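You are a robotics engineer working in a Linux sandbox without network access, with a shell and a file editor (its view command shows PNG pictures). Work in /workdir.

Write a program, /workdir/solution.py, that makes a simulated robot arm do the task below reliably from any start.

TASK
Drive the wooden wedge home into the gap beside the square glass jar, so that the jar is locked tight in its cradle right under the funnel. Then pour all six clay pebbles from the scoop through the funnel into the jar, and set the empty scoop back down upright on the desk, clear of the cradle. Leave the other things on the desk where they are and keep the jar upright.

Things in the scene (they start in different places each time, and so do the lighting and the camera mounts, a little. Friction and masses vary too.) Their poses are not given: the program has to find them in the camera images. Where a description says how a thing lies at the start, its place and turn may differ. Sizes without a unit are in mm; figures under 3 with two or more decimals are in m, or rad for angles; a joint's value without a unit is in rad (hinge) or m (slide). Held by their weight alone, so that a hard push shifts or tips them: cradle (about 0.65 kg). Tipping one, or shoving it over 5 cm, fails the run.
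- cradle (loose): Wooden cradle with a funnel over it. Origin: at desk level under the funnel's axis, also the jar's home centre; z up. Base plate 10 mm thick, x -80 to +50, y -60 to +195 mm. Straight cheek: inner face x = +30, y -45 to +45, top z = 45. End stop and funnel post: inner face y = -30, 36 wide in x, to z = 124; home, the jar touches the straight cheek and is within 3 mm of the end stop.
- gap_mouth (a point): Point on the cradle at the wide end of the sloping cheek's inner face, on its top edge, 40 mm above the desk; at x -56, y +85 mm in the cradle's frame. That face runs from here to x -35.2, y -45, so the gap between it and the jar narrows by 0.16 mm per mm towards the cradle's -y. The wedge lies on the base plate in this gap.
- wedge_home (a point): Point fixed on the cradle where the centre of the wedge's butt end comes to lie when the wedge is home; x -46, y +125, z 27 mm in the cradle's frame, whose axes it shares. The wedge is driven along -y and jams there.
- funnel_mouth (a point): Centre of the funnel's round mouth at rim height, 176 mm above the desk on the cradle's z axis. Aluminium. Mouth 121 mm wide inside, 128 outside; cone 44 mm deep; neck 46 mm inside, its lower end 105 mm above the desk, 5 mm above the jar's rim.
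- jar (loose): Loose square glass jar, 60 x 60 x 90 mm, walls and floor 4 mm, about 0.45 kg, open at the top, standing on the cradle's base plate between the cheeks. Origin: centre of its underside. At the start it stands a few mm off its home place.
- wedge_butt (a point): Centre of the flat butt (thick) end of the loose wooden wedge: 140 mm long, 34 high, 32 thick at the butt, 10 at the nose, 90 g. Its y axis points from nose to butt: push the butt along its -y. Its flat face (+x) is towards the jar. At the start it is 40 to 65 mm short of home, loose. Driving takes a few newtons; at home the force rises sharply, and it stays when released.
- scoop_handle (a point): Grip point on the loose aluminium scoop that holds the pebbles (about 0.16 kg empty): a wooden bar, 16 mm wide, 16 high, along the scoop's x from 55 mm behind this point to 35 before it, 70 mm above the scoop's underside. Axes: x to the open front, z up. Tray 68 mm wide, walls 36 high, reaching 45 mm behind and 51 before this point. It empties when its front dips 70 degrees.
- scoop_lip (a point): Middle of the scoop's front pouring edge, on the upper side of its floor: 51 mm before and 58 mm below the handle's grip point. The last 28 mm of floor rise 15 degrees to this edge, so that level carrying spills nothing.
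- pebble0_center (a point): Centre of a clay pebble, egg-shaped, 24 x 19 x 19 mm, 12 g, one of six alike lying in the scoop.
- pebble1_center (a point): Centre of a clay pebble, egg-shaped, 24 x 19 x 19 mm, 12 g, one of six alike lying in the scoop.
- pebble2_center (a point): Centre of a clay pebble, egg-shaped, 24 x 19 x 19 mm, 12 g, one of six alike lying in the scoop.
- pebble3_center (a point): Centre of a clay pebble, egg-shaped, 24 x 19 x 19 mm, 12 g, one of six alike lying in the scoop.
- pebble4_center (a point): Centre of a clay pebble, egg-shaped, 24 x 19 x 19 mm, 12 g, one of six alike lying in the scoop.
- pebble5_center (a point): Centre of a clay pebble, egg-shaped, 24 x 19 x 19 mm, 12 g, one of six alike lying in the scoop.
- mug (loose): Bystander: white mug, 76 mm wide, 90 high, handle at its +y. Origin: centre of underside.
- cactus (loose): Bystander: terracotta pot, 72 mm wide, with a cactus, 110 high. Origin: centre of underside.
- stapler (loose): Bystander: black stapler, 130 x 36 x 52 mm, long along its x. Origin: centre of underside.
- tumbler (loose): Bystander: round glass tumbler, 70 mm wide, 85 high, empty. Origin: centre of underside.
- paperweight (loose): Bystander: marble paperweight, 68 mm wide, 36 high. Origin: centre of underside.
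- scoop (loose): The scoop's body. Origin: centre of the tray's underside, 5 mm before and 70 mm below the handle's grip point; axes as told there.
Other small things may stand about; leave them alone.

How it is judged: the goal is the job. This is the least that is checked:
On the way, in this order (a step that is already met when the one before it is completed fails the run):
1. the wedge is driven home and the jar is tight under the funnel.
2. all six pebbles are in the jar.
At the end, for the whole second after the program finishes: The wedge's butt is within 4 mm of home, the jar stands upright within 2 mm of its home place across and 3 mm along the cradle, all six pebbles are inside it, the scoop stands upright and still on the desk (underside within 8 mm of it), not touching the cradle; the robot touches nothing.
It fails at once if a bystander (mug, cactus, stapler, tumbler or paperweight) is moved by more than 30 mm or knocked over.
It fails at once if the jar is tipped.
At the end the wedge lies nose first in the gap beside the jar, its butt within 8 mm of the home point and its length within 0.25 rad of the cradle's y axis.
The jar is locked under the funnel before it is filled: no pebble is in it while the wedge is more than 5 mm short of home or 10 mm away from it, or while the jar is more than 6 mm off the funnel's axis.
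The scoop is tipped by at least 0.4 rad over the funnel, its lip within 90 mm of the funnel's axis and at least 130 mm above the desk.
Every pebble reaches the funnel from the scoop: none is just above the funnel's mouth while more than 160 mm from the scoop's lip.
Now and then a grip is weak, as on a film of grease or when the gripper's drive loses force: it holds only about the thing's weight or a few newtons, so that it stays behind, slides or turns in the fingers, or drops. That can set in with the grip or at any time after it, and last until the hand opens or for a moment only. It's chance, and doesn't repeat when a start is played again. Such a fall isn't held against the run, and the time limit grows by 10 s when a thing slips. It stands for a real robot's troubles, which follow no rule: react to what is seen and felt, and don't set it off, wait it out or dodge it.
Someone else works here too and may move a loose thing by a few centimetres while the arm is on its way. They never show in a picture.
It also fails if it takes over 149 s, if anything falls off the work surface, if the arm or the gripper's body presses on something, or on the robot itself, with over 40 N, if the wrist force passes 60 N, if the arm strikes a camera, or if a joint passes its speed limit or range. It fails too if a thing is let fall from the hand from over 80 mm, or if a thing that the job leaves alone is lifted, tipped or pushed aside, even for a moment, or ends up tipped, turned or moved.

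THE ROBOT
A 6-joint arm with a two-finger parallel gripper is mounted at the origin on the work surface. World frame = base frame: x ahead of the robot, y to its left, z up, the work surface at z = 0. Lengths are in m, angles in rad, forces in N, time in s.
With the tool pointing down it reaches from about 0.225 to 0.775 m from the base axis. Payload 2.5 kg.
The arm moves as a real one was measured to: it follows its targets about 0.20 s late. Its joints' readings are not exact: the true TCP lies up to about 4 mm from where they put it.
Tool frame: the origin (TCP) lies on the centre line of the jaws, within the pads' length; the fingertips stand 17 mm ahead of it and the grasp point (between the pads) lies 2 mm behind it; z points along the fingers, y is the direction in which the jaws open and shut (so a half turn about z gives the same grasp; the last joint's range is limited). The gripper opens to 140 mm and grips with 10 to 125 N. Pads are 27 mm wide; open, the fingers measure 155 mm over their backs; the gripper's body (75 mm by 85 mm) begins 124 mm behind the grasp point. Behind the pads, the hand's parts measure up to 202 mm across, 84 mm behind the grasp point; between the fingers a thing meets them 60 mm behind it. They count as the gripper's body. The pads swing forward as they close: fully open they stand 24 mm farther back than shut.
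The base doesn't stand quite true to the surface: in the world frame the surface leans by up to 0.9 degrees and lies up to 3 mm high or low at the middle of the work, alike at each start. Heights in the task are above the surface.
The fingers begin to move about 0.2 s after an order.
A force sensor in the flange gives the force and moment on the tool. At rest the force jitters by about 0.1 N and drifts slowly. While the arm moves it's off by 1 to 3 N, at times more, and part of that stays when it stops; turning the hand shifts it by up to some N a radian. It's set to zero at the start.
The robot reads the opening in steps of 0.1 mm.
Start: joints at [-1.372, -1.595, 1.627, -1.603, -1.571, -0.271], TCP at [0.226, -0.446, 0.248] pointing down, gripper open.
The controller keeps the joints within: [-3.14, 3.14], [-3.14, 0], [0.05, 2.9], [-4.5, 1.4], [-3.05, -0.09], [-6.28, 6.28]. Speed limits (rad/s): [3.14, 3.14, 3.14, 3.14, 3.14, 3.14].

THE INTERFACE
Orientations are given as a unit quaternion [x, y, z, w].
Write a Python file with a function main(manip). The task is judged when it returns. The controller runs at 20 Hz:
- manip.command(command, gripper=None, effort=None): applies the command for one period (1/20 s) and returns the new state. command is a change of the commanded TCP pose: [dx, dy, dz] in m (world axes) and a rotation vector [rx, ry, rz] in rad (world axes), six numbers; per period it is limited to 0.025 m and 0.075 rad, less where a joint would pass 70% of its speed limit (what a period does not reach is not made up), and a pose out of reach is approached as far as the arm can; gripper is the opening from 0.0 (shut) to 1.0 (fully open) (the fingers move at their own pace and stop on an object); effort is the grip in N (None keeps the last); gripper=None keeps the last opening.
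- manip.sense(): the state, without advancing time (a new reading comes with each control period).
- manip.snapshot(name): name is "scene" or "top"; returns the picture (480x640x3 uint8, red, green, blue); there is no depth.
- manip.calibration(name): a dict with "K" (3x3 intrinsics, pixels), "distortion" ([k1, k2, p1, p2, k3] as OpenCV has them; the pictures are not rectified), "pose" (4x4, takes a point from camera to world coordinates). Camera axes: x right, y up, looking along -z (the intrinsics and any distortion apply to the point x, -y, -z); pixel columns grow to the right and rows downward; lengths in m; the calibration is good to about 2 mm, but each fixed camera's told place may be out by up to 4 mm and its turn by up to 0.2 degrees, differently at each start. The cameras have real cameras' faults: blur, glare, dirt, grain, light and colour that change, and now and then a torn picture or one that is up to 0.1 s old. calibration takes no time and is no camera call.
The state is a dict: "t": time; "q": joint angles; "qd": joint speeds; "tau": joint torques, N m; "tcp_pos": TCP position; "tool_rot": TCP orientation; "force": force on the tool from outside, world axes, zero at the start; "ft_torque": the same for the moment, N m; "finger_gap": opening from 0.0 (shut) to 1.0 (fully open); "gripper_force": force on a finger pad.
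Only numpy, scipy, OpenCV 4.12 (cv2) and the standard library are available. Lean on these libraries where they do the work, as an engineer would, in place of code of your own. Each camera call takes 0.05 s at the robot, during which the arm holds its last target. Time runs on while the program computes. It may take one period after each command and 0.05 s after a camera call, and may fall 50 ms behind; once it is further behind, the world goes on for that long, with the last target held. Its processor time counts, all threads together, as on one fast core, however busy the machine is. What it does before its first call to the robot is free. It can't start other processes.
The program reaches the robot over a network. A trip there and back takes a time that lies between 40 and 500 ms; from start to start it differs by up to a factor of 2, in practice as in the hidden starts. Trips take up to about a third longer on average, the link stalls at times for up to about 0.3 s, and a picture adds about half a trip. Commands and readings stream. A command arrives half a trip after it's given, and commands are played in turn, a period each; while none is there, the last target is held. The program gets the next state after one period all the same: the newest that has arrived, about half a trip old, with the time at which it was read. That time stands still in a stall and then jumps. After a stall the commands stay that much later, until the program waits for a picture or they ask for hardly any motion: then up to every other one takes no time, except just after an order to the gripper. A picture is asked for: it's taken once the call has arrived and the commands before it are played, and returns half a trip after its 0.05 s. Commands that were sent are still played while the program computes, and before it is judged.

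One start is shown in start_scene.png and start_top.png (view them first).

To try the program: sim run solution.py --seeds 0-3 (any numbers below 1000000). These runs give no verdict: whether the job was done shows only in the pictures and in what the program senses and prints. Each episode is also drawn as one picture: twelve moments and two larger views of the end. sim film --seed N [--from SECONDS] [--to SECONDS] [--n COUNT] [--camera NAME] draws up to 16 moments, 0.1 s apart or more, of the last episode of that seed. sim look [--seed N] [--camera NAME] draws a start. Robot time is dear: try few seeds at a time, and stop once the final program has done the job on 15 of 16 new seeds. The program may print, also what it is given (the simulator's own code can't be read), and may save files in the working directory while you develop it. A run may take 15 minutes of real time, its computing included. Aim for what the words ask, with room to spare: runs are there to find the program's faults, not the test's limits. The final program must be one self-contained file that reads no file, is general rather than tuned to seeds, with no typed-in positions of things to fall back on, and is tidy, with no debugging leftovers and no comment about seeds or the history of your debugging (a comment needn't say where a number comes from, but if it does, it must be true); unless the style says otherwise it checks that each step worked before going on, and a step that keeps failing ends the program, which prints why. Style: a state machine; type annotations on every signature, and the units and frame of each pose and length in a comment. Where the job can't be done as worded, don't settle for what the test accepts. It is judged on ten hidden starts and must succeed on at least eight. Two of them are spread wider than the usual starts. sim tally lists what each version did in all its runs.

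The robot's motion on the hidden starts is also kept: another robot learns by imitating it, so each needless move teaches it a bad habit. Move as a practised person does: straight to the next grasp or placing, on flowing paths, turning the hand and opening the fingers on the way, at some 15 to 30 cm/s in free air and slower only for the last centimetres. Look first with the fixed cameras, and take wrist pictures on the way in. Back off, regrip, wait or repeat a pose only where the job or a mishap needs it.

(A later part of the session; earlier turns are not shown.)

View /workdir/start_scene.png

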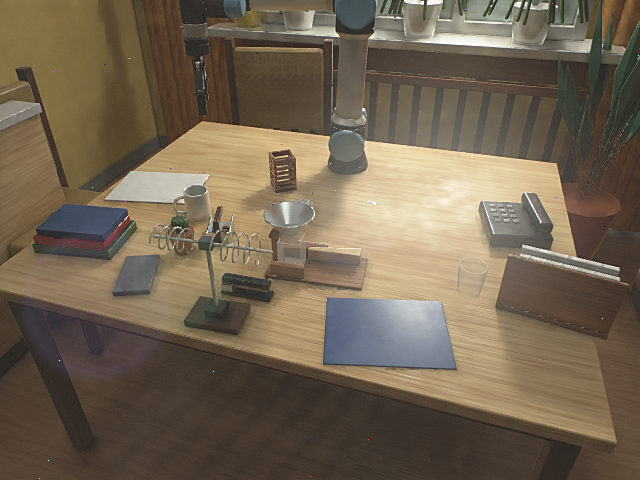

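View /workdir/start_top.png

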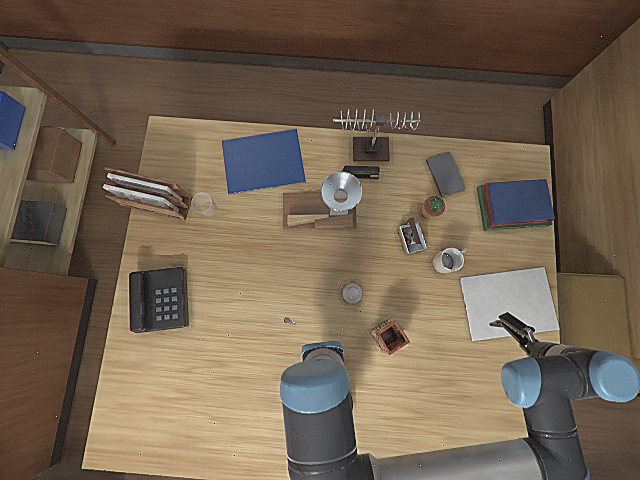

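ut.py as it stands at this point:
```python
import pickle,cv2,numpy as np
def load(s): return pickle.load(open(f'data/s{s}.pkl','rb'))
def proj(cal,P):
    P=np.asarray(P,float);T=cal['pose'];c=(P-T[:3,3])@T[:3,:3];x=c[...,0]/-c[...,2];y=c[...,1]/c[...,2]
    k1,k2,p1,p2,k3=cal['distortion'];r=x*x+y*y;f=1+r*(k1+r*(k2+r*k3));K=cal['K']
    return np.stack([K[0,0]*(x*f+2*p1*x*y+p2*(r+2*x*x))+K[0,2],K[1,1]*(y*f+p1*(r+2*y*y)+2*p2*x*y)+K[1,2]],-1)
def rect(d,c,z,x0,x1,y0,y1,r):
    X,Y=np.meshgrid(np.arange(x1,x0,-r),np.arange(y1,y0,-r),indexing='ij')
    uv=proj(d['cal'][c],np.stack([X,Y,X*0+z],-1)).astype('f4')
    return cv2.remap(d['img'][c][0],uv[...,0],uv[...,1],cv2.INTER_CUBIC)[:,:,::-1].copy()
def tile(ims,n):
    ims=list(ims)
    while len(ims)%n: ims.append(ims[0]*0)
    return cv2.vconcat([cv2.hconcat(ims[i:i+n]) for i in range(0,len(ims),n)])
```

```bash
cd /workdir; cat > p_head.py <<'E'
from __future__ import annotations

from dataclasses import dataclass, field
from enum import Enum, auto
from typing import Any, Callable, Sequence

import cv2
import numpy as np
from scipy.interpolate import BSpline
from scipy.spatial import ConvexHull
from scipy.spatial.transform import Rotation

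cv2.setNumThreads(1)
Array = np.ndarray
MM = 1e-3
UP = np.array([0.0, 0.0, 1.0])


# ---------------------------------------------------------------- geometry

def frame(position: Sequence[float] = (0, 0, 0), yaw: float = 0.0, pitch: float = 0.0) -> Array:
    """4x4 pose at position (m), turned by yaw about z and then by pitch about its own y (rad)."""
    pose = np.eye(4)
    pose[:3, :3] = Rotation.from_euler("ZY", [yaw, pitch]).as_matrix()
    pose[:3, 3] = position
    return pose


def apply(pose: Array, points: Any) -> Array:
    """Points (m) in the frame of a 4x4 pose, expressed in its parent frame."""
    return np.asarray(points) @ pose[:3, :3].T + pose[:3, 3]


def yaw_of(pose: Array) -> float:
    """Heading (rad) of a pose's x axis in its parent frame."""
    return float(np.arctan2(pose[1, 0], pose[0, 0]))


def wrap(angle: Any) -> Any:
    """An angle (rad) brought into [-pi, pi)."""
    return (angle + np.pi) % (2 * np.pi) - np.pi


def rectangle(x0: float, x1: float, y0: float, y1: float) -> Array:
    """Corners of a rectangle, in the unit and frame of its bounds."""
    return np.array([[x0, y0], [x1, y0], [x1, y1], [x0, y1]], float)


def circle(radius: float, count: int = 20) -> Array:
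    """Corners of a regular polygon about the origin, in the unit of radius."""
    angles = np.arange(count) * 2 * np.pi / count
    return radius * np.c_[np.cos(angles), np.sin(angles)]


def at_height(outline: Array, z: float) -> Array:
    """A flat outline lifted to height z, in the outline's unit and frame."""
    return np.c_[outline, np.full(len(outline), z)]


# ---------------------------------------------------------------- the arm

# UR5e Denavit-Hartenberg rows: d (m), a (m), alpha (rad); the last d includes the gripper.
DH = ((0.1625, 0.0, np.pi / 2), (0.0, -0.425, 0.0), (0.0, -0.3922, 0.0),
      (0.1333, 0.0, np.pi / 2), (0.0997, 0.0, -np.pi / 2), (0.3264, 0.0, 0.0))
JOINT_LOW = np.array([-3.14, -3.14, 0.05, -4.5, -3.05, -6.28])  # rad
JOINT_HIGH = np.array([3.14, 0.0, 2.9, 1.4, -0.09, 6.28])  # rad
FULL_OPENING = 0.140  # m between the pads


def link_frames(q: Array) -> list[Array]:
    """World poses (m) of the base and the six links for joint angles q (rad)."""
    frames = [np.diag([-1.0, -1.0, 1.0, 1.0])]
    for angle, (d, a, alpha) in zip(q, DH):
        c, s, ca, sa = np.cos(angle), np.sin(angle), np.cos(alpha), np.sin(alpha)
        frames.append(frames[-1] @ np.array([[c, -s * ca, s * sa, a * c], [s, c * ca, -c * sa, a * s],
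                                             [0, sa, ca, d], [0, 0, 0, 1]]))
    return frames


def joints_for(tcp: Array) -> Array | None:
    """Elbow-up joint angles (rad) for a world TCP pose (m); None if out of reach."""
    flange = np.diag([-1.0, -1.0, 1.0, 1.0]) @ tcp
    x, y, z = flange[:3, 1], -flange[:3, 0], flange[:3, 2]
    wrist = flange[:3, 3] - DH[5][0] * z
    radius = np.hypot(wrist[0], wrist[1])
    if radius <= DH[3][0]:
        return None
    q1 = wrap(np.arctan2(-wrist[1], -wrist[0]) - np.arcsin(DH[3][0] / radius))
    out, side = np.array([np.cos(q1), np.sin(q1), 0]), np.array([np.sin(q1), -np.cos(q1), 0])
    q5 = -np.arccos(np.clip(z @ side, -1, 1))
    q6 = np.arctan2(y @ side, -x @ side)
    axis5 = -np.sin(q6) * x - np.cos(q6) * y
    reach = wrist - DH[4][0] * axis5 - DH[0][0] * UP
    a2, a3 = DH[1][1], DH[2][1]
    cosine = ((reach @ out) ** 2 + reach[2] ** 2 - a2 ** 2 - a3 ** 2) / (2 * a2 * a3)
    if abs(cosine) >= 1:
        return None
    q3 = np.arccos(cosine)
    q2 = np.arctan2(-reach[2], -reach @ out) - np.arctan2(-a3 * np.sin(q3), -a2 - a3 * cosine)
    q4 = wrap(np.arctan2(axis5 @ out, -axis5[2]) - q2 - q3 + np.pi / 2) - np.pi / 2
    return np.array([q1, q2, q3, q4, q5, q6])


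def arm_capsules(q: Array, opening: float) -> list[tuple[Array, Array, float]]:
    """Arm and hand as capsules (end, end, radius), world m; opening is the pads' gap in m."""
    links = link_frames(q)
    shoulder, elbow, wrist1, wrist2, wrist3, tcp = (link[:3, 3] for link in links[1:])
    side, along, jaw = links[1][:3, 2], links[6][:3, 2], links[6][:3, 0]
    capsules = [(shoulder + 0.138 * side, elbow + 0.138 * side, 0.062),
                (elbow - 0.03 * side, elbow + 0.16 * side, 0.065), (elbow, wrist1, 0.046),
                (wrist1 - 0.02 * side, wrist2, 0.044),
                (wrist2 - 0.03 * links[4][:3, 2], wrist3, 0.044),
                (wrist3 + 0.03 * -along, tcp - 0.16 * along, 0.044)]
    for sign in (-1, 1):
        knuckle = tcp - 0.085 * along + sign * (0.04 + opening / 3) * jaw
        pad = tcp + sign * opening / 2 * jaw
        capsules += [(tcp - 0.14 * along, knuckle, 0.02), (knuckle, pad - 0.05 * along, 0.018),
                     (pad - 0.05 * along, pad + 0.006 * along, 0.013)]
    return capsules


E
cat > p_vis.py <<'E'
# ---------------------------------------------------------------- pictures

WORKSPACE = (0.15, 0.85, -0.65, 0.65)  # x0, x1, y0, y1 of the desk that is searched, world m
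CELL = 0.004  # m per cell of the coarse search


class View:
    """One calibrated picture, with the pixels that the arm covers marked."""

    def __init__(self, picture: Array, calibration: dict[str, Any], q: Array, opening: float) -> None:
        self.intrinsics = np.asarray(calibration["K"], float)
        self.distortion = np.asarray(calibration["distortion"], float)
        self.pose = np.asarray(calibration["pose"], float)  # camera in the world, m
        self.picture = picture
        self.log = np.log(cv2.GaussianBlur(picture.astype(np.float32), (0, 0), 0.7) + 20)
        self.free = np.ones(picture.shape[:2], np.uint8)
        for start, end, radius in arm_capsules(q, opening):
            centres = np.linspace(start, end, 16)
            depths = (self.pose[:3, 3] - centres) @ self.pose[:3, 2]
            for pixel, depth in zip(self.project(centres), depths):
                size = int(self.intrinsics[0, 0] * radius / max(depth, 0.1)) + 2
                cv2.circle(self.free, tuple(int(v) for v in pixel.clip(-5e3, 5e3)), size, 0, -1)

    def project(self, points: Array) -> Array:
        """Pixels (column, row) of world points (m), for any leading shape."""
        local = (points - self.pose[:3, 3]) @ self.pose[:3, :3]
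        x, y = -local[..., 0] / local[..., 2], local[..., 1] / local[..., 2]
        k1, k2, p1, p2, k3 = self.distortion
        r2 = np.minimum(x * x + y * y, 1.5)
        radial = 1 + r2 * (k1 + r2 * (k2 + r2 * k3))
        u = x * radial + 2 * p1 * x * y + p2 * (r2 + 2 * x * x)
        v = y * radial + p1 * (r2 + 2 * y * y) + 2 * p2 * x * y
        return (np.stack([u, v], -1) * self.intrinsics.diagonal()[:2] + self.intrinsics[:2, 2]).astype(np.float32)

    def materials(self) -> dict[str, Array]:
        """Per-pixel evidence (0 to 1) of each material, from its colour beside the desk's."""
        x0, x1, y0, y1 = WORKSPACE
        desk = np.stack(np.meshgrid(np.linspace(x0, x1, 30), np.linspace(y0, y1, 30), [0.0]), -1)[:, :, 0]
        red, green, blue = cv2.split(cv2.GaussianBlur(self.log, (0, 0), 0.6))
        warmth, redness = (red + green) / 2 - blue, red - green
        warmth -= np.median(sample(warmth, self.project(desk)))
        redness -= np.median(sample(redness, self.project(desk)))
        small = cv2.resize(self.picture[..., 1], None, fx=0.25, fy=0.25, interpolation=cv2.INTER_AREA)
        shade = green - np.log(cv2.resize(cv2.medianBlur(small, 25), green.shape[::-1]) + np.float32(20))
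        metal = np.clip((-warmth - 0.08) / 0.15, 0, 1) * np.clip((warmth + 0.75) / 0.15, 0, 1)
        brown = np.clip((-shade - 0.1) / 0.3, 0, 1) * np.clip((redness + 0.04) / 0.08, 0, 1)
        dark = np.clip((-shade - 0.3) / 0.4, 0, 1) * np.clip((redness + 0.12) / 0.1, 0, 1)
        return {"metal": metal, "brown": brown, "dark": dark, "other": np.maximum(metal, dark)}


def sample(image: Array, pixels: Array) -> Array:
    """Interpolated values of an image at pixels of shape (rows, columns, 2); zero outside."""
    return cv2.remap(image, pixels, None, cv2.INTER_LINEAR)


# ---------------------------------------------------------------- shapes of the things

@dataclass
class Shape:
    """What the cameras can see of a thing, in its own frame. The builders take mm and store m."""
    edges: list[Array] = field(default_factory=list)  # short straight pieces, 4 points each
    solids: list[Array] = field(default_factory=list)  # convex parts as half-spaces
    patches: list[tuple[str, float, float, list[Array]]] = field(default_factory=list)

    def line(self, corners: Array) -> None:
        """Add the edges along a chain of corners."""
        for start, end in zip(corners[:-1], corners[1:]):
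            pieces = max(1, round(float(np.linalg.norm(end - start)) / 18))
            along = (np.arange(4 * pieces) + 0.5) / (4 * pieces)
            self.edges += list((start + along[:, None] * (end - start)).reshape(pieces, 4, 3) * MM)

    def loop(self, corners: Array) -> None:
        """Add the edges around a closed outline."""
        self.line(np.vstack([corners, corners[:1]]))

    def solid(self, corners: Array) -> None:
        """Add a convex part that hides what lies behind it."""
        self.solids.append(np.unique(ConvexHull(corners * MM).equations.round(9), axis=0))

    def prism(self, outline: Array, z0: float, z1: float, outlined: bool = True) -> None:
        """Add an upright convex part, with its edges if outlined."""
        low, high = at_height(outline, z0), at_height(outline, z1)
        self.solid(np.vstack([low, high]))
        if outlined:
            self.loop(high)
            if z1 - z0 > 12:
                self.loop(low)
                for pair in zip(low, high):
                    self.line(np.array(pair))

    def patch(self, material: str, z: float, weight: float, *outlines: Array) -> None:
        """Say that a material shows from above at height z; nested outlines cut holes."""
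        self.patches.append((material, z * MM, weight, [outline * MM for outline in outlines]))

    def hides(self, points: Array, eye: Array) -> Array:
        """Which of the points (m) the solids hide from the eye (m), both in the shape's frame."""
        hidden = np.zeros(points.shape[:-1], bool)
        for planes in self.solids:
            outside = points @ planes[:, :3].T + planes[:, 3] + 0.4 * MM
            rate = (eye - points) @ planes[:, :3].T + 1e-12
            crossing = -outside / rate
            enter = np.where(rate < 0, crossing, 0).max(-1).clip(0)
            hidden |= enter < np.where(rate > 0, crossing, 1).min(-1)
        return hidden


def cradle_shape() -> Shape:
    """Cradle frame: origin on the desk under the funnel, y towards the wedge's butt."""
    shape = Shape()
    shape.prism(rectangle(-80, 50, -60, 195), 0, 10)
    shape.prism(rectangle(30, 44, -45, 45), 10, 45)
    shape.prism(np.array([[-74, -45], [-35.2, -45], [-56, 85], [-74, 85]]), 10, 40)
    shape.prism(rectangle(-18, 18, -44, -30), 10, 124)
    shape.prism(rectangle(-30, 30, -30, 30), 10, 100, outlined=False)
    shape.prism(np.array([[-66, 185], [-40, 20], [-30, 20], [-30, 185]]), 10, 44, outlined=False)
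    shape.solid(np.vstack([at_height(circle(62), 175), at_height(circle(25), 132)]))
    shape.loop(at_height(circle(63.5), 176))
    shape.loop(at_height(circle(63.5), 176))
    shape.patch("metal", 176, 1.0, circle(60), circle(36))
    shape.patch("metal", 176, -1.0, circle(84), circle(68))
    shape.patch("brown", 10, 0.7, rectangle(-20, 45, 90, 190))
    shape.patch("brown", 40, 0.3, rectangle(-75, -55, -40, 80))
    shape.patch("brown", 44, -0.3, rectangle(-52, -38, 90, 125))
    shape.patch("brown", 10, -0.5, rectangle(58, 75, 90, 195), rectangle(-105, -88, -40, 195),
                rectangle(-80, 50, 203, 220))
    return shape


def wedge_shape() -> Shape:
    """Wedge frame: origin on the desk under the centre of the butt, y from nose to butt."""
    shape = Shape()
    shape.prism(np.array([[-16, 0], [6, -140], [16, -140], [16, 0]]), 10, 44)
    shape.loop(at_height(np.array([[-16, 0], [-12, -25], [16, -25], [16, 0]]), 44)[[3, 0]])
    return shape


def scoop_shape() -> Shape:
    """Scoop frame: origin in the middle of the tray's underside, x towards the lip."""
    shape = Shape()
    shape.prism(rectangle(-60, 30, -8, 8), 62, 78)
    shape.prism(rectangle(-62, -50, -8, 8), 2, 70)
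    for y0, y1 in ((-34, -31), (31, 34)):
        shape.prism(rectangle(-50, 46, y0, y1), 0, 36)
    shape.prism(rectangle(-50, -47, -34, 34), 0, 36)
    shape.line(np.array([[46, -31, 12], [46, 31, 12]], float))
    shape.patch("dark", 74, 1.0, rectangle(-58, 28, -6, 6))
    shape.patch("metal", 74, -0.5, rectangle(-58, 28, -5, 5))
    shape.patch("metal", 32, 1.0, rectangle(-50, 46, -35, -28), rectangle(-50, 46, 28, 35))
    shape.patch("metal", 10, 0.6, rectangle(22, 44, -30, 30))
    shape.patch("dark", 14, 0.4, rectangle(-44, 16, -25, 25))
    shape.patch("other", 25, -1.0, rectangle(-78, 70, -58, 58), rectangle(-66, 56, -44, 44))
    return shape


CRADLE, WEDGE, SCOOP = cradle_shape(), wedge_shape(), scoop_shape()


# ---------------------------------------------------------------- finding things

def search(shape: Shape, view: View, count: int,
           region: Sequence[float] = WORKSPACE) -> list[tuple[float, Array]]:
    """The best colour matches of a shape on the desk within region (world m): (score, world pose)."""
    half = int(max(np.linalg.norm(outline, axis=1).max() for *_, outlines in shape.patches
                   for outline in outlines) / CELL) + 1
    xs, ys = (np.arange(low - half * CELL, high + half * CELL, CELL) for low, high in (region[:2], region[2:]))
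    materials, size = view.materials(), (cv2.getOptimalDFTSize(len(ys)), cv2.getOptimalDFTSize(len(xs)))
    spectra = []
    for material, z, _, _ in shape.patches:
        pixels = view.project(np.stack(np.meshgrid(xs, ys, [z]), -1)[:, :, 0].astype(np.float32))
        spectra.append(sample(materials[material] * view.free, pixels))
    yaws = np.radians(np.arange(0, 360, 10))
    scores = np.zeros((len(yaws), len(ys), len(xs)), np.float32)
    for score, yaw in zip(scores, yaws):
        turn = frame(yaw=yaw)[:2, :2]
        for evidence, (_, _, weight, outlines) in zip(spectra, shape.patches):
            kernel = np.zeros((2 * half + 1, 2 * half + 1), np.uint8)
            cv2.fillPoly(kernel, [((outline @ turn.T / CELL + half) * 16).round().astype(np.int32)
                                  for outline in outlines], 1, shift=4)
            score += cv2.filter2D(evidence, -1, kernel * np.float32(weight / kernel.sum()))
    scores, xs, ys = scores[:, half:-half, half:-half], xs[half:-half], ys[half:-half]
    matches = []
    for _ in range(count):
        k, row, column = np.unravel_index(scores.argmax(), scores.shape)
        matches.append((float(scores[k, row, column]), frame((xs[column], ys[row], 0), yaws[k])))
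        scores[np.abs(wrap(yaws - yaws[k])) < 0.6, max(row - 6, 0):row + 7, max(column - 6, 0):column + 7] = -9
    return matches


class EdgeFit:
    """Scores small moves of a shape by the contrast across its visible edges."""

    def __init__(self, shape: Shape, pose: Array, views: Sequence[View]) -> None:
        self.pose = pose  # world, m
        self.tracks = []
        edges = np.array(shape.edges)
        for view in views:
            world = apply(pose, edges)
            eye = apply(np.linalg.inv(pose), view.pose[:3, 3])
            seen = ~shape.hides(edges, eye) & (sample(view.free, view.project(world)) > 0)
            pixels = view.project(world)
            tangent = pixels[:, -1] - pixels[:, 0]
            length = np.linalg.norm(tangent, axis=1)
            keep = (seen.sum(1) >= 3) & (length > 1.5)
            if keep.any():
                normal = (tangent[keep] / length[keep, None])[:, ::-1] * np.float32([1, -1])
                self.tracks.append((view, edges[keep].reshape(-1, 3), np.repeat(normal, 4, axis=0)))
        self.pieces = sum(len(points) // 4 for _, points, _ in self.tracks)

    def score(self, moves: Array, blur: float) -> Array:
        """Mean contrast (0 to 1) for rows of dx, dy, dz (m), dyaw (rad) in the shape's frame; blur in pixels."""
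        total = np.zeros(len(moves))
        cosine, sine = np.cos(moves[:, 3:]), np.sin(moves[:, 3:])
        for view, points, normal in self.tracks:
            x, y, z = points.T
            moved = np.stack([cosine * x - sine * y, sine * x + cosine * y, z + 0 * sine], -1) + moves[:, None, :3]
            pixels = view.project(apply(self.pose, moved))
            step = sample(view.log, pixels + blur * normal) - sample(view.log, pixels - blur * normal)
            step = step.reshape(len(moves), -1, 4, 3).mean(2)
            grey = step.mean(-1, keepdims=True)
            contrast = np.linalg.norm(grey + 2 * (step - grey), axis=-1)
            total += (contrast / (contrast + 0.35)).sum(1)
        return total / max(self.pieces, 1)


def refine(shape: Shape, pose: Array, views: Sequence[View], spread: Sequence[float],
           rounds: int = 7, population: int = 100) -> tuple[float, Array]:
    """Cross-entropy edge fit about a world pose (m); spread is dx, dy, dz (m), dyaw (rad): (score, pose)."""
    fit, rng = EdgeFit(shape, pose, views), np.random.default_rng(0)
    mean, sigma = np.zeros(4), np.array(spread, float)
    for blur in np.linspace(1.6, 0.9, rounds):
        moves = mean + sigma * rng.standard_normal((population, 4))
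        moves[0] = mean
        elite = moves[np.argsort(-fit.score(moves, float(blur)))[:population // 10]]
        mean, sigma = elite.mean(0), 0.75 * elite.std(0) + 0.25 * sigma
    return float(fit.score(mean[None], 0.9)[0]), pose @ frame(mean[:3], mean[3])


E
cat > tv.py <<'E'
import time,sys
exec(open('p_head.py').read()+open('p_vis.py').read())
from ut import load,tile
def views(d):
    return [View(d['img'][c][0],d['cal'][c],d['state']['q'],d['state']['finger_gap']*.14) for c in('top','scene')]
def draw(v,items,centre,h,w,k):
    u0,v0=(v.project(np.array(centre))-[w,h]).astype(int)
    im=cv2.warpAffine(v.picture[:,:,::-1],np.array([[k,0,-u0*k],[0,k,-v0*k]],float),(2*w*k,2*h*k),flags=cv2.INTER_CUBIC)
    for sh,p,col in items:
        f=EdgeFit(sh,p,[v])
        for _,pts,_ in f.tracks:
            for u in (v.project(apply(p,pts))-[u0,v0])*k: cv2.circle(im,tuple(u.round().astype(int).tolist()),1,col,-1)
    return im
if __name__=='__main__':
  A=[];B=[]
  for s in range(32):
    d=load(s);V=views(d);t=time.process_time()
    c=search(CRADLE,V[0],2);t1=time.process_time()
    sc=search(SCOOP,V[0],4);t2=time.process_time()
    cs,cp=refine(CRADLE,c[0][1],V,(.004,.004,.003,.06));t3=time.process_time()
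    rs=[refine(SCOOP,p,V,(.004,.004,.003,.08)) for _,p in sc];t4=time.process_time()
    print(s,'C',np.round([x[0] for x in c],2),round(cs,2),(cp[:3,3]*1e3).round(),round(np.degrees(yaw_of(cp))),'S',np.round([x[0] for x in sc],2),np.round([x[0] for x in rs],2),(rs[0][1][:3,3]*1e3).round(),round(np.degrees(yaw_of(rs[0][1]))),np.round(np.diff([t,t1,t2,t3,t4]),2))
    sp=rs[0][1]
    A+=[draw(v,[(SCOOP,sp,(0,255,0))],apply(sp,[0,0,.04]),28,28,4) for v in V]
    B+=[draw(v,[(CRADLE,cp,(0,255,0))],apply(cp,[0,.06,.07]),48,60,4) for v in V]
  cv2.imwrite('z.png',tile(A,8));cv2.imwrite('z2.png',tile(B[:16],4))
  q=d['state']['q'];T=frame(d['state']['tcp_pos']);T[:3,:3]=Rotation.from_quat(d['state']['tool_rot']).as_matrix();print(q,joints_for(T))
E
OMP_NUM_THREADS=1 python3 tv.py
```

View /workdir/z.png

View /workdir/z2.png

```text
0 C [1.17 1.02] 0.48 [487. 155.   9.] -18 S [1.85 1.5  1.26 1.19] [0.57 0.49 0.41 0.45] [ 567. -215.   13.] -44 [1.23 0.76 0.07 0.16]
1 C [1.63 1.28] 0.4 [502.  66.  -6.] 15 S [1.56 1.56 1.33 1.26] [0.48 0.28 0.25 0.41] [ 538. -137.   -8.] 29 [1.16 0.79 0.07 0.18]
2 C [1.48 1.17] 0.56 [572.  -6.  -0.] -14 S [1.72 1.29 1.23 1.22] [0.5  0.45 0.42 0.46] [ 601. -304.    4.] -143 [1.21 0.78 0.06 0.17]
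3 C [1.65 1.24] 0.54 [515.  -4.  -1.] 2 S [1.74 1.72 1.51 1.43] [0.53 0.39 0.38 0.38] [ 524. -166.   -0.] 171 [1.22 0.81 0.06 0.19]
4 C [1.15 1.  ] 0.53 [591. 115.  -1.] -14 S [1.68 1.3  1.27 1.15] [0.5  0.29 0.44 0.41] [ 541. -115.    5.] 130 [1.18 0.78 0.06 0.16]
5 C [1.45 1.2 ] 0.54 [557. 187.  -2.] -8 S [1.87 1.44 1.42 1.36] [0.53 0.42 0.47 0.37] [ 576. -209.    1.] -137 [1.06 0.74 0.07 0.18]
6 C [1.17 0.86] 0.55 [620. 206.  -5.] 14 S [1.81 1.55 1.22 1.21] [0.54 0.46 0.42 0.45] [ 474. -357.   -3.] -11 [1.13 0.79 0.07 0.17]
7 C [1.66 1.34] 0.51 [489.  69.  -1.] -9 S [2.01 1.68 1.29 1.21] [0.52 0.48 0.29 0.3 ] [ 487. -216.    2.] -128 [1.16 0.77 0.06 0.16]
8 C [1.33 0.97] 0.54 [595. 252.  -9.] 10 S [2.2  1.76 1.51 1.37] [0.56 0.48 0.32 0.32] [541. -83.  -0.] -137 [1.07 0.8  0.07 0.18]
9 C [1.   0.85] 0.52 [619. 120.   1.] 10 S [1.61 1.24 1.18 1.13] [0.55 0.46 0.24 0.42] [ 652. -183.    3.] 143 [1.13 0.78 0.06 0.17]
10 C [1.48 1.23] 0.52 [557.  43.  -3.] -13 S [2.   1.58 1.48 1.43] [0.57 0.5  0.32 0.37] [ 500. -258.    1.] 149 [1.15 0.76 0.06 0.17]
11 C [1.3 0.9] 0.53 [534. 167.  -4.] -17 S [1.13 1.08 1.03 0.99] [0.28 0.5  0.35 0.41] [528. 266.  -6.] -107 [1.15 0.78 0.07 0.17]
12 C [1.58 1.25] 0.51 [480.  47.  -6.] -11 S [2.03 1.62 1.35 1.34] [0.55 0.48 0.25 0.25] [558. -98.  -1.] -158 [1.11 0.76 0.06 0.17]
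13 C [1.38 1.22] 0.56 [545.  32.   1.] -8 S [1.41 1.12 1.12 1.09] [0.51 0.23 0.34 0.46] [ 647. -240.    7.] 51 [1.13 0.75 0.06 0.15]
14 C [1.36 1.26] 0.57 [479. 211.  -6.] 12 S [1.83 1.36 1.2  1.18] [0.55 0.48 0.48 0.39] [ 503. -136.   -1.] 123 [0.99 0.71 0.07 0.16]
15 C [1.24 1.16] 0.52 [557.  83.  -5.] -16 S [1.8  1.39 1.3  1.25] [0.53 0.42 0.21 0.37] [ 413. -268.    2.] -99 [1.05 0.74 0.06 0.17]
16 C [1.11 1.02] 0.44 [607.   9.  -6.] -5 S [1.78 1.59 1.42 1.29] [0.45 0.42 0.3  0.3 ] [ 566. -142.   -6.] 6 [1.07 0.72 0.06 0.16]
17 C [1.44 1.1 ] 0.46 [589. -22.  -6.] -5 S [1.94 1.4  1.14 1.12] [0.49 0.43 0.18 0.34] [ 437. -239.  -11.] 64 [0.95 0.72 0.06 0.16]
18 C [1.3 1.2] 0.52 [505. 175.  -6.] -15 S [1.83 1.41 1.36 1.35] [0.54 0.51 0.25 0.35] [ 475. -271.   -0.] -147 [1.08 0.8  0.06 0.16]
19 C [1.32 1.13] 0.51 [497. 257.  -2.] -15 S [2.03 1.53 1.19 1.19] [0.54 0.46 0.42 0.45] [ 539. -392.    9.] 67 [1.13 0.79 0.06 0.17]
20 C [1.42 1.23] 0.56 [531. 230.  -6.] 1 S [1.63 1.28 1.22 1.19] [0.54 0.47 0.4  0.45] [ 615. -270.    8.] 102 [1.11 0.79 0.07 0.17]
21 C [1.24 1.11] 0.33 [512. 108.  -0.] 6 S [2.04 1.61 1.18 1.15] [0.43 0.38 0.24 0.23] [ 532. -215.    7.] -125 [1.19 0.79 0.06 0.16]
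22 C [1.54 1.21] 0.53 [480. 211.  -1.] 5 S [2.23 1.6  1.29 1.21] [0.47 0.4  0.41 0.34] [ 508. -281.    5.] -132 [1.07 0.71 0.06 0.17]
23 C [1.44 1.22] 0.52 [536. 184.  -1.] -13 S [1.7  1.33 1.19 1.15] [0.57 0.47 0.38 0.41] [456. -91.   6.] -90 [1.11 0.78 0.06 0.18]
24 C [1.4  1.18] 0.48 [469. 167.  -8.] 0 S [2.19 1.73 1.4  1.39] [0.55 0.45 0.31 0.49] [ 407. -272.   -1.] -170 [1.16 0.74 0.06 0.17]
25 C [1.54 1.21] 0.5 [463. 187.  -6.] -5 S [1.88 1.37 1.32 1.32] [0.49 0.42 0.26 0.32] [ 626. -227.    3.] -173 [1.19 0.8  0.07 0.18]
26 C [1.18 1.02] 0.51 [643.  26.  -8.] 7 S [1.88 1.46 1.22 1.2 ] [0.61 0.48 0.4  0.43] [ 521. -416.    0.] 120 [1.19 0.78 0.06 0.18]
27 C [1.58 1.18] 0.47 [512. 108.  -6.] -4 S [1.67 1.3  1.16 1.15] [0.48 0.44 0.41 0.15] [ 648. -156.    3.] 71 [1.17 0.76 0.06 0.16]
28 C [1.61 1.23] 0.55 [508.  45.  -8.] 9 S [1.6  1.37 1.26 1.26] [0.51 0.46 0.44 0.42] [ 582. -143.    4.] -114 [1.11 0.77 0.06 0.17]
29 C [1.44 1.1 ] 0.4 [549.  16.  -6.] -8 S [1.76 1.52 1.15 1.14] [0.46 0.4  0.36 0.33] [ 612. -196.   -1.] 7 [1.11 0.79 0.07 0.18]
30 C [1.26 1.18] 0.53 [533. 217.  -7.] 3 S [1.68 1.37 1.32 1.23] [0.53 0.29 0.26 0.43] [ 539. -341.   -0.] 155 [1.09 0.75 0.07 0.19]
31 C [1.49 1.19] 0.55 [532.  67.   5.] -2 S [1.87 1.5  1.18 1.17] [0.58 0.51 0.38 0.27] [ 491. -198.    6.] -43 [1.17 0.81 0.07 0.18]
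[-1.372308 -1.5945    1.6272   -1.603488 -1.5708   -0.271296] [-1.37085516 -1.59380999  1.62642405 -1.60340206 -1.57079999 -0.26984316]
```

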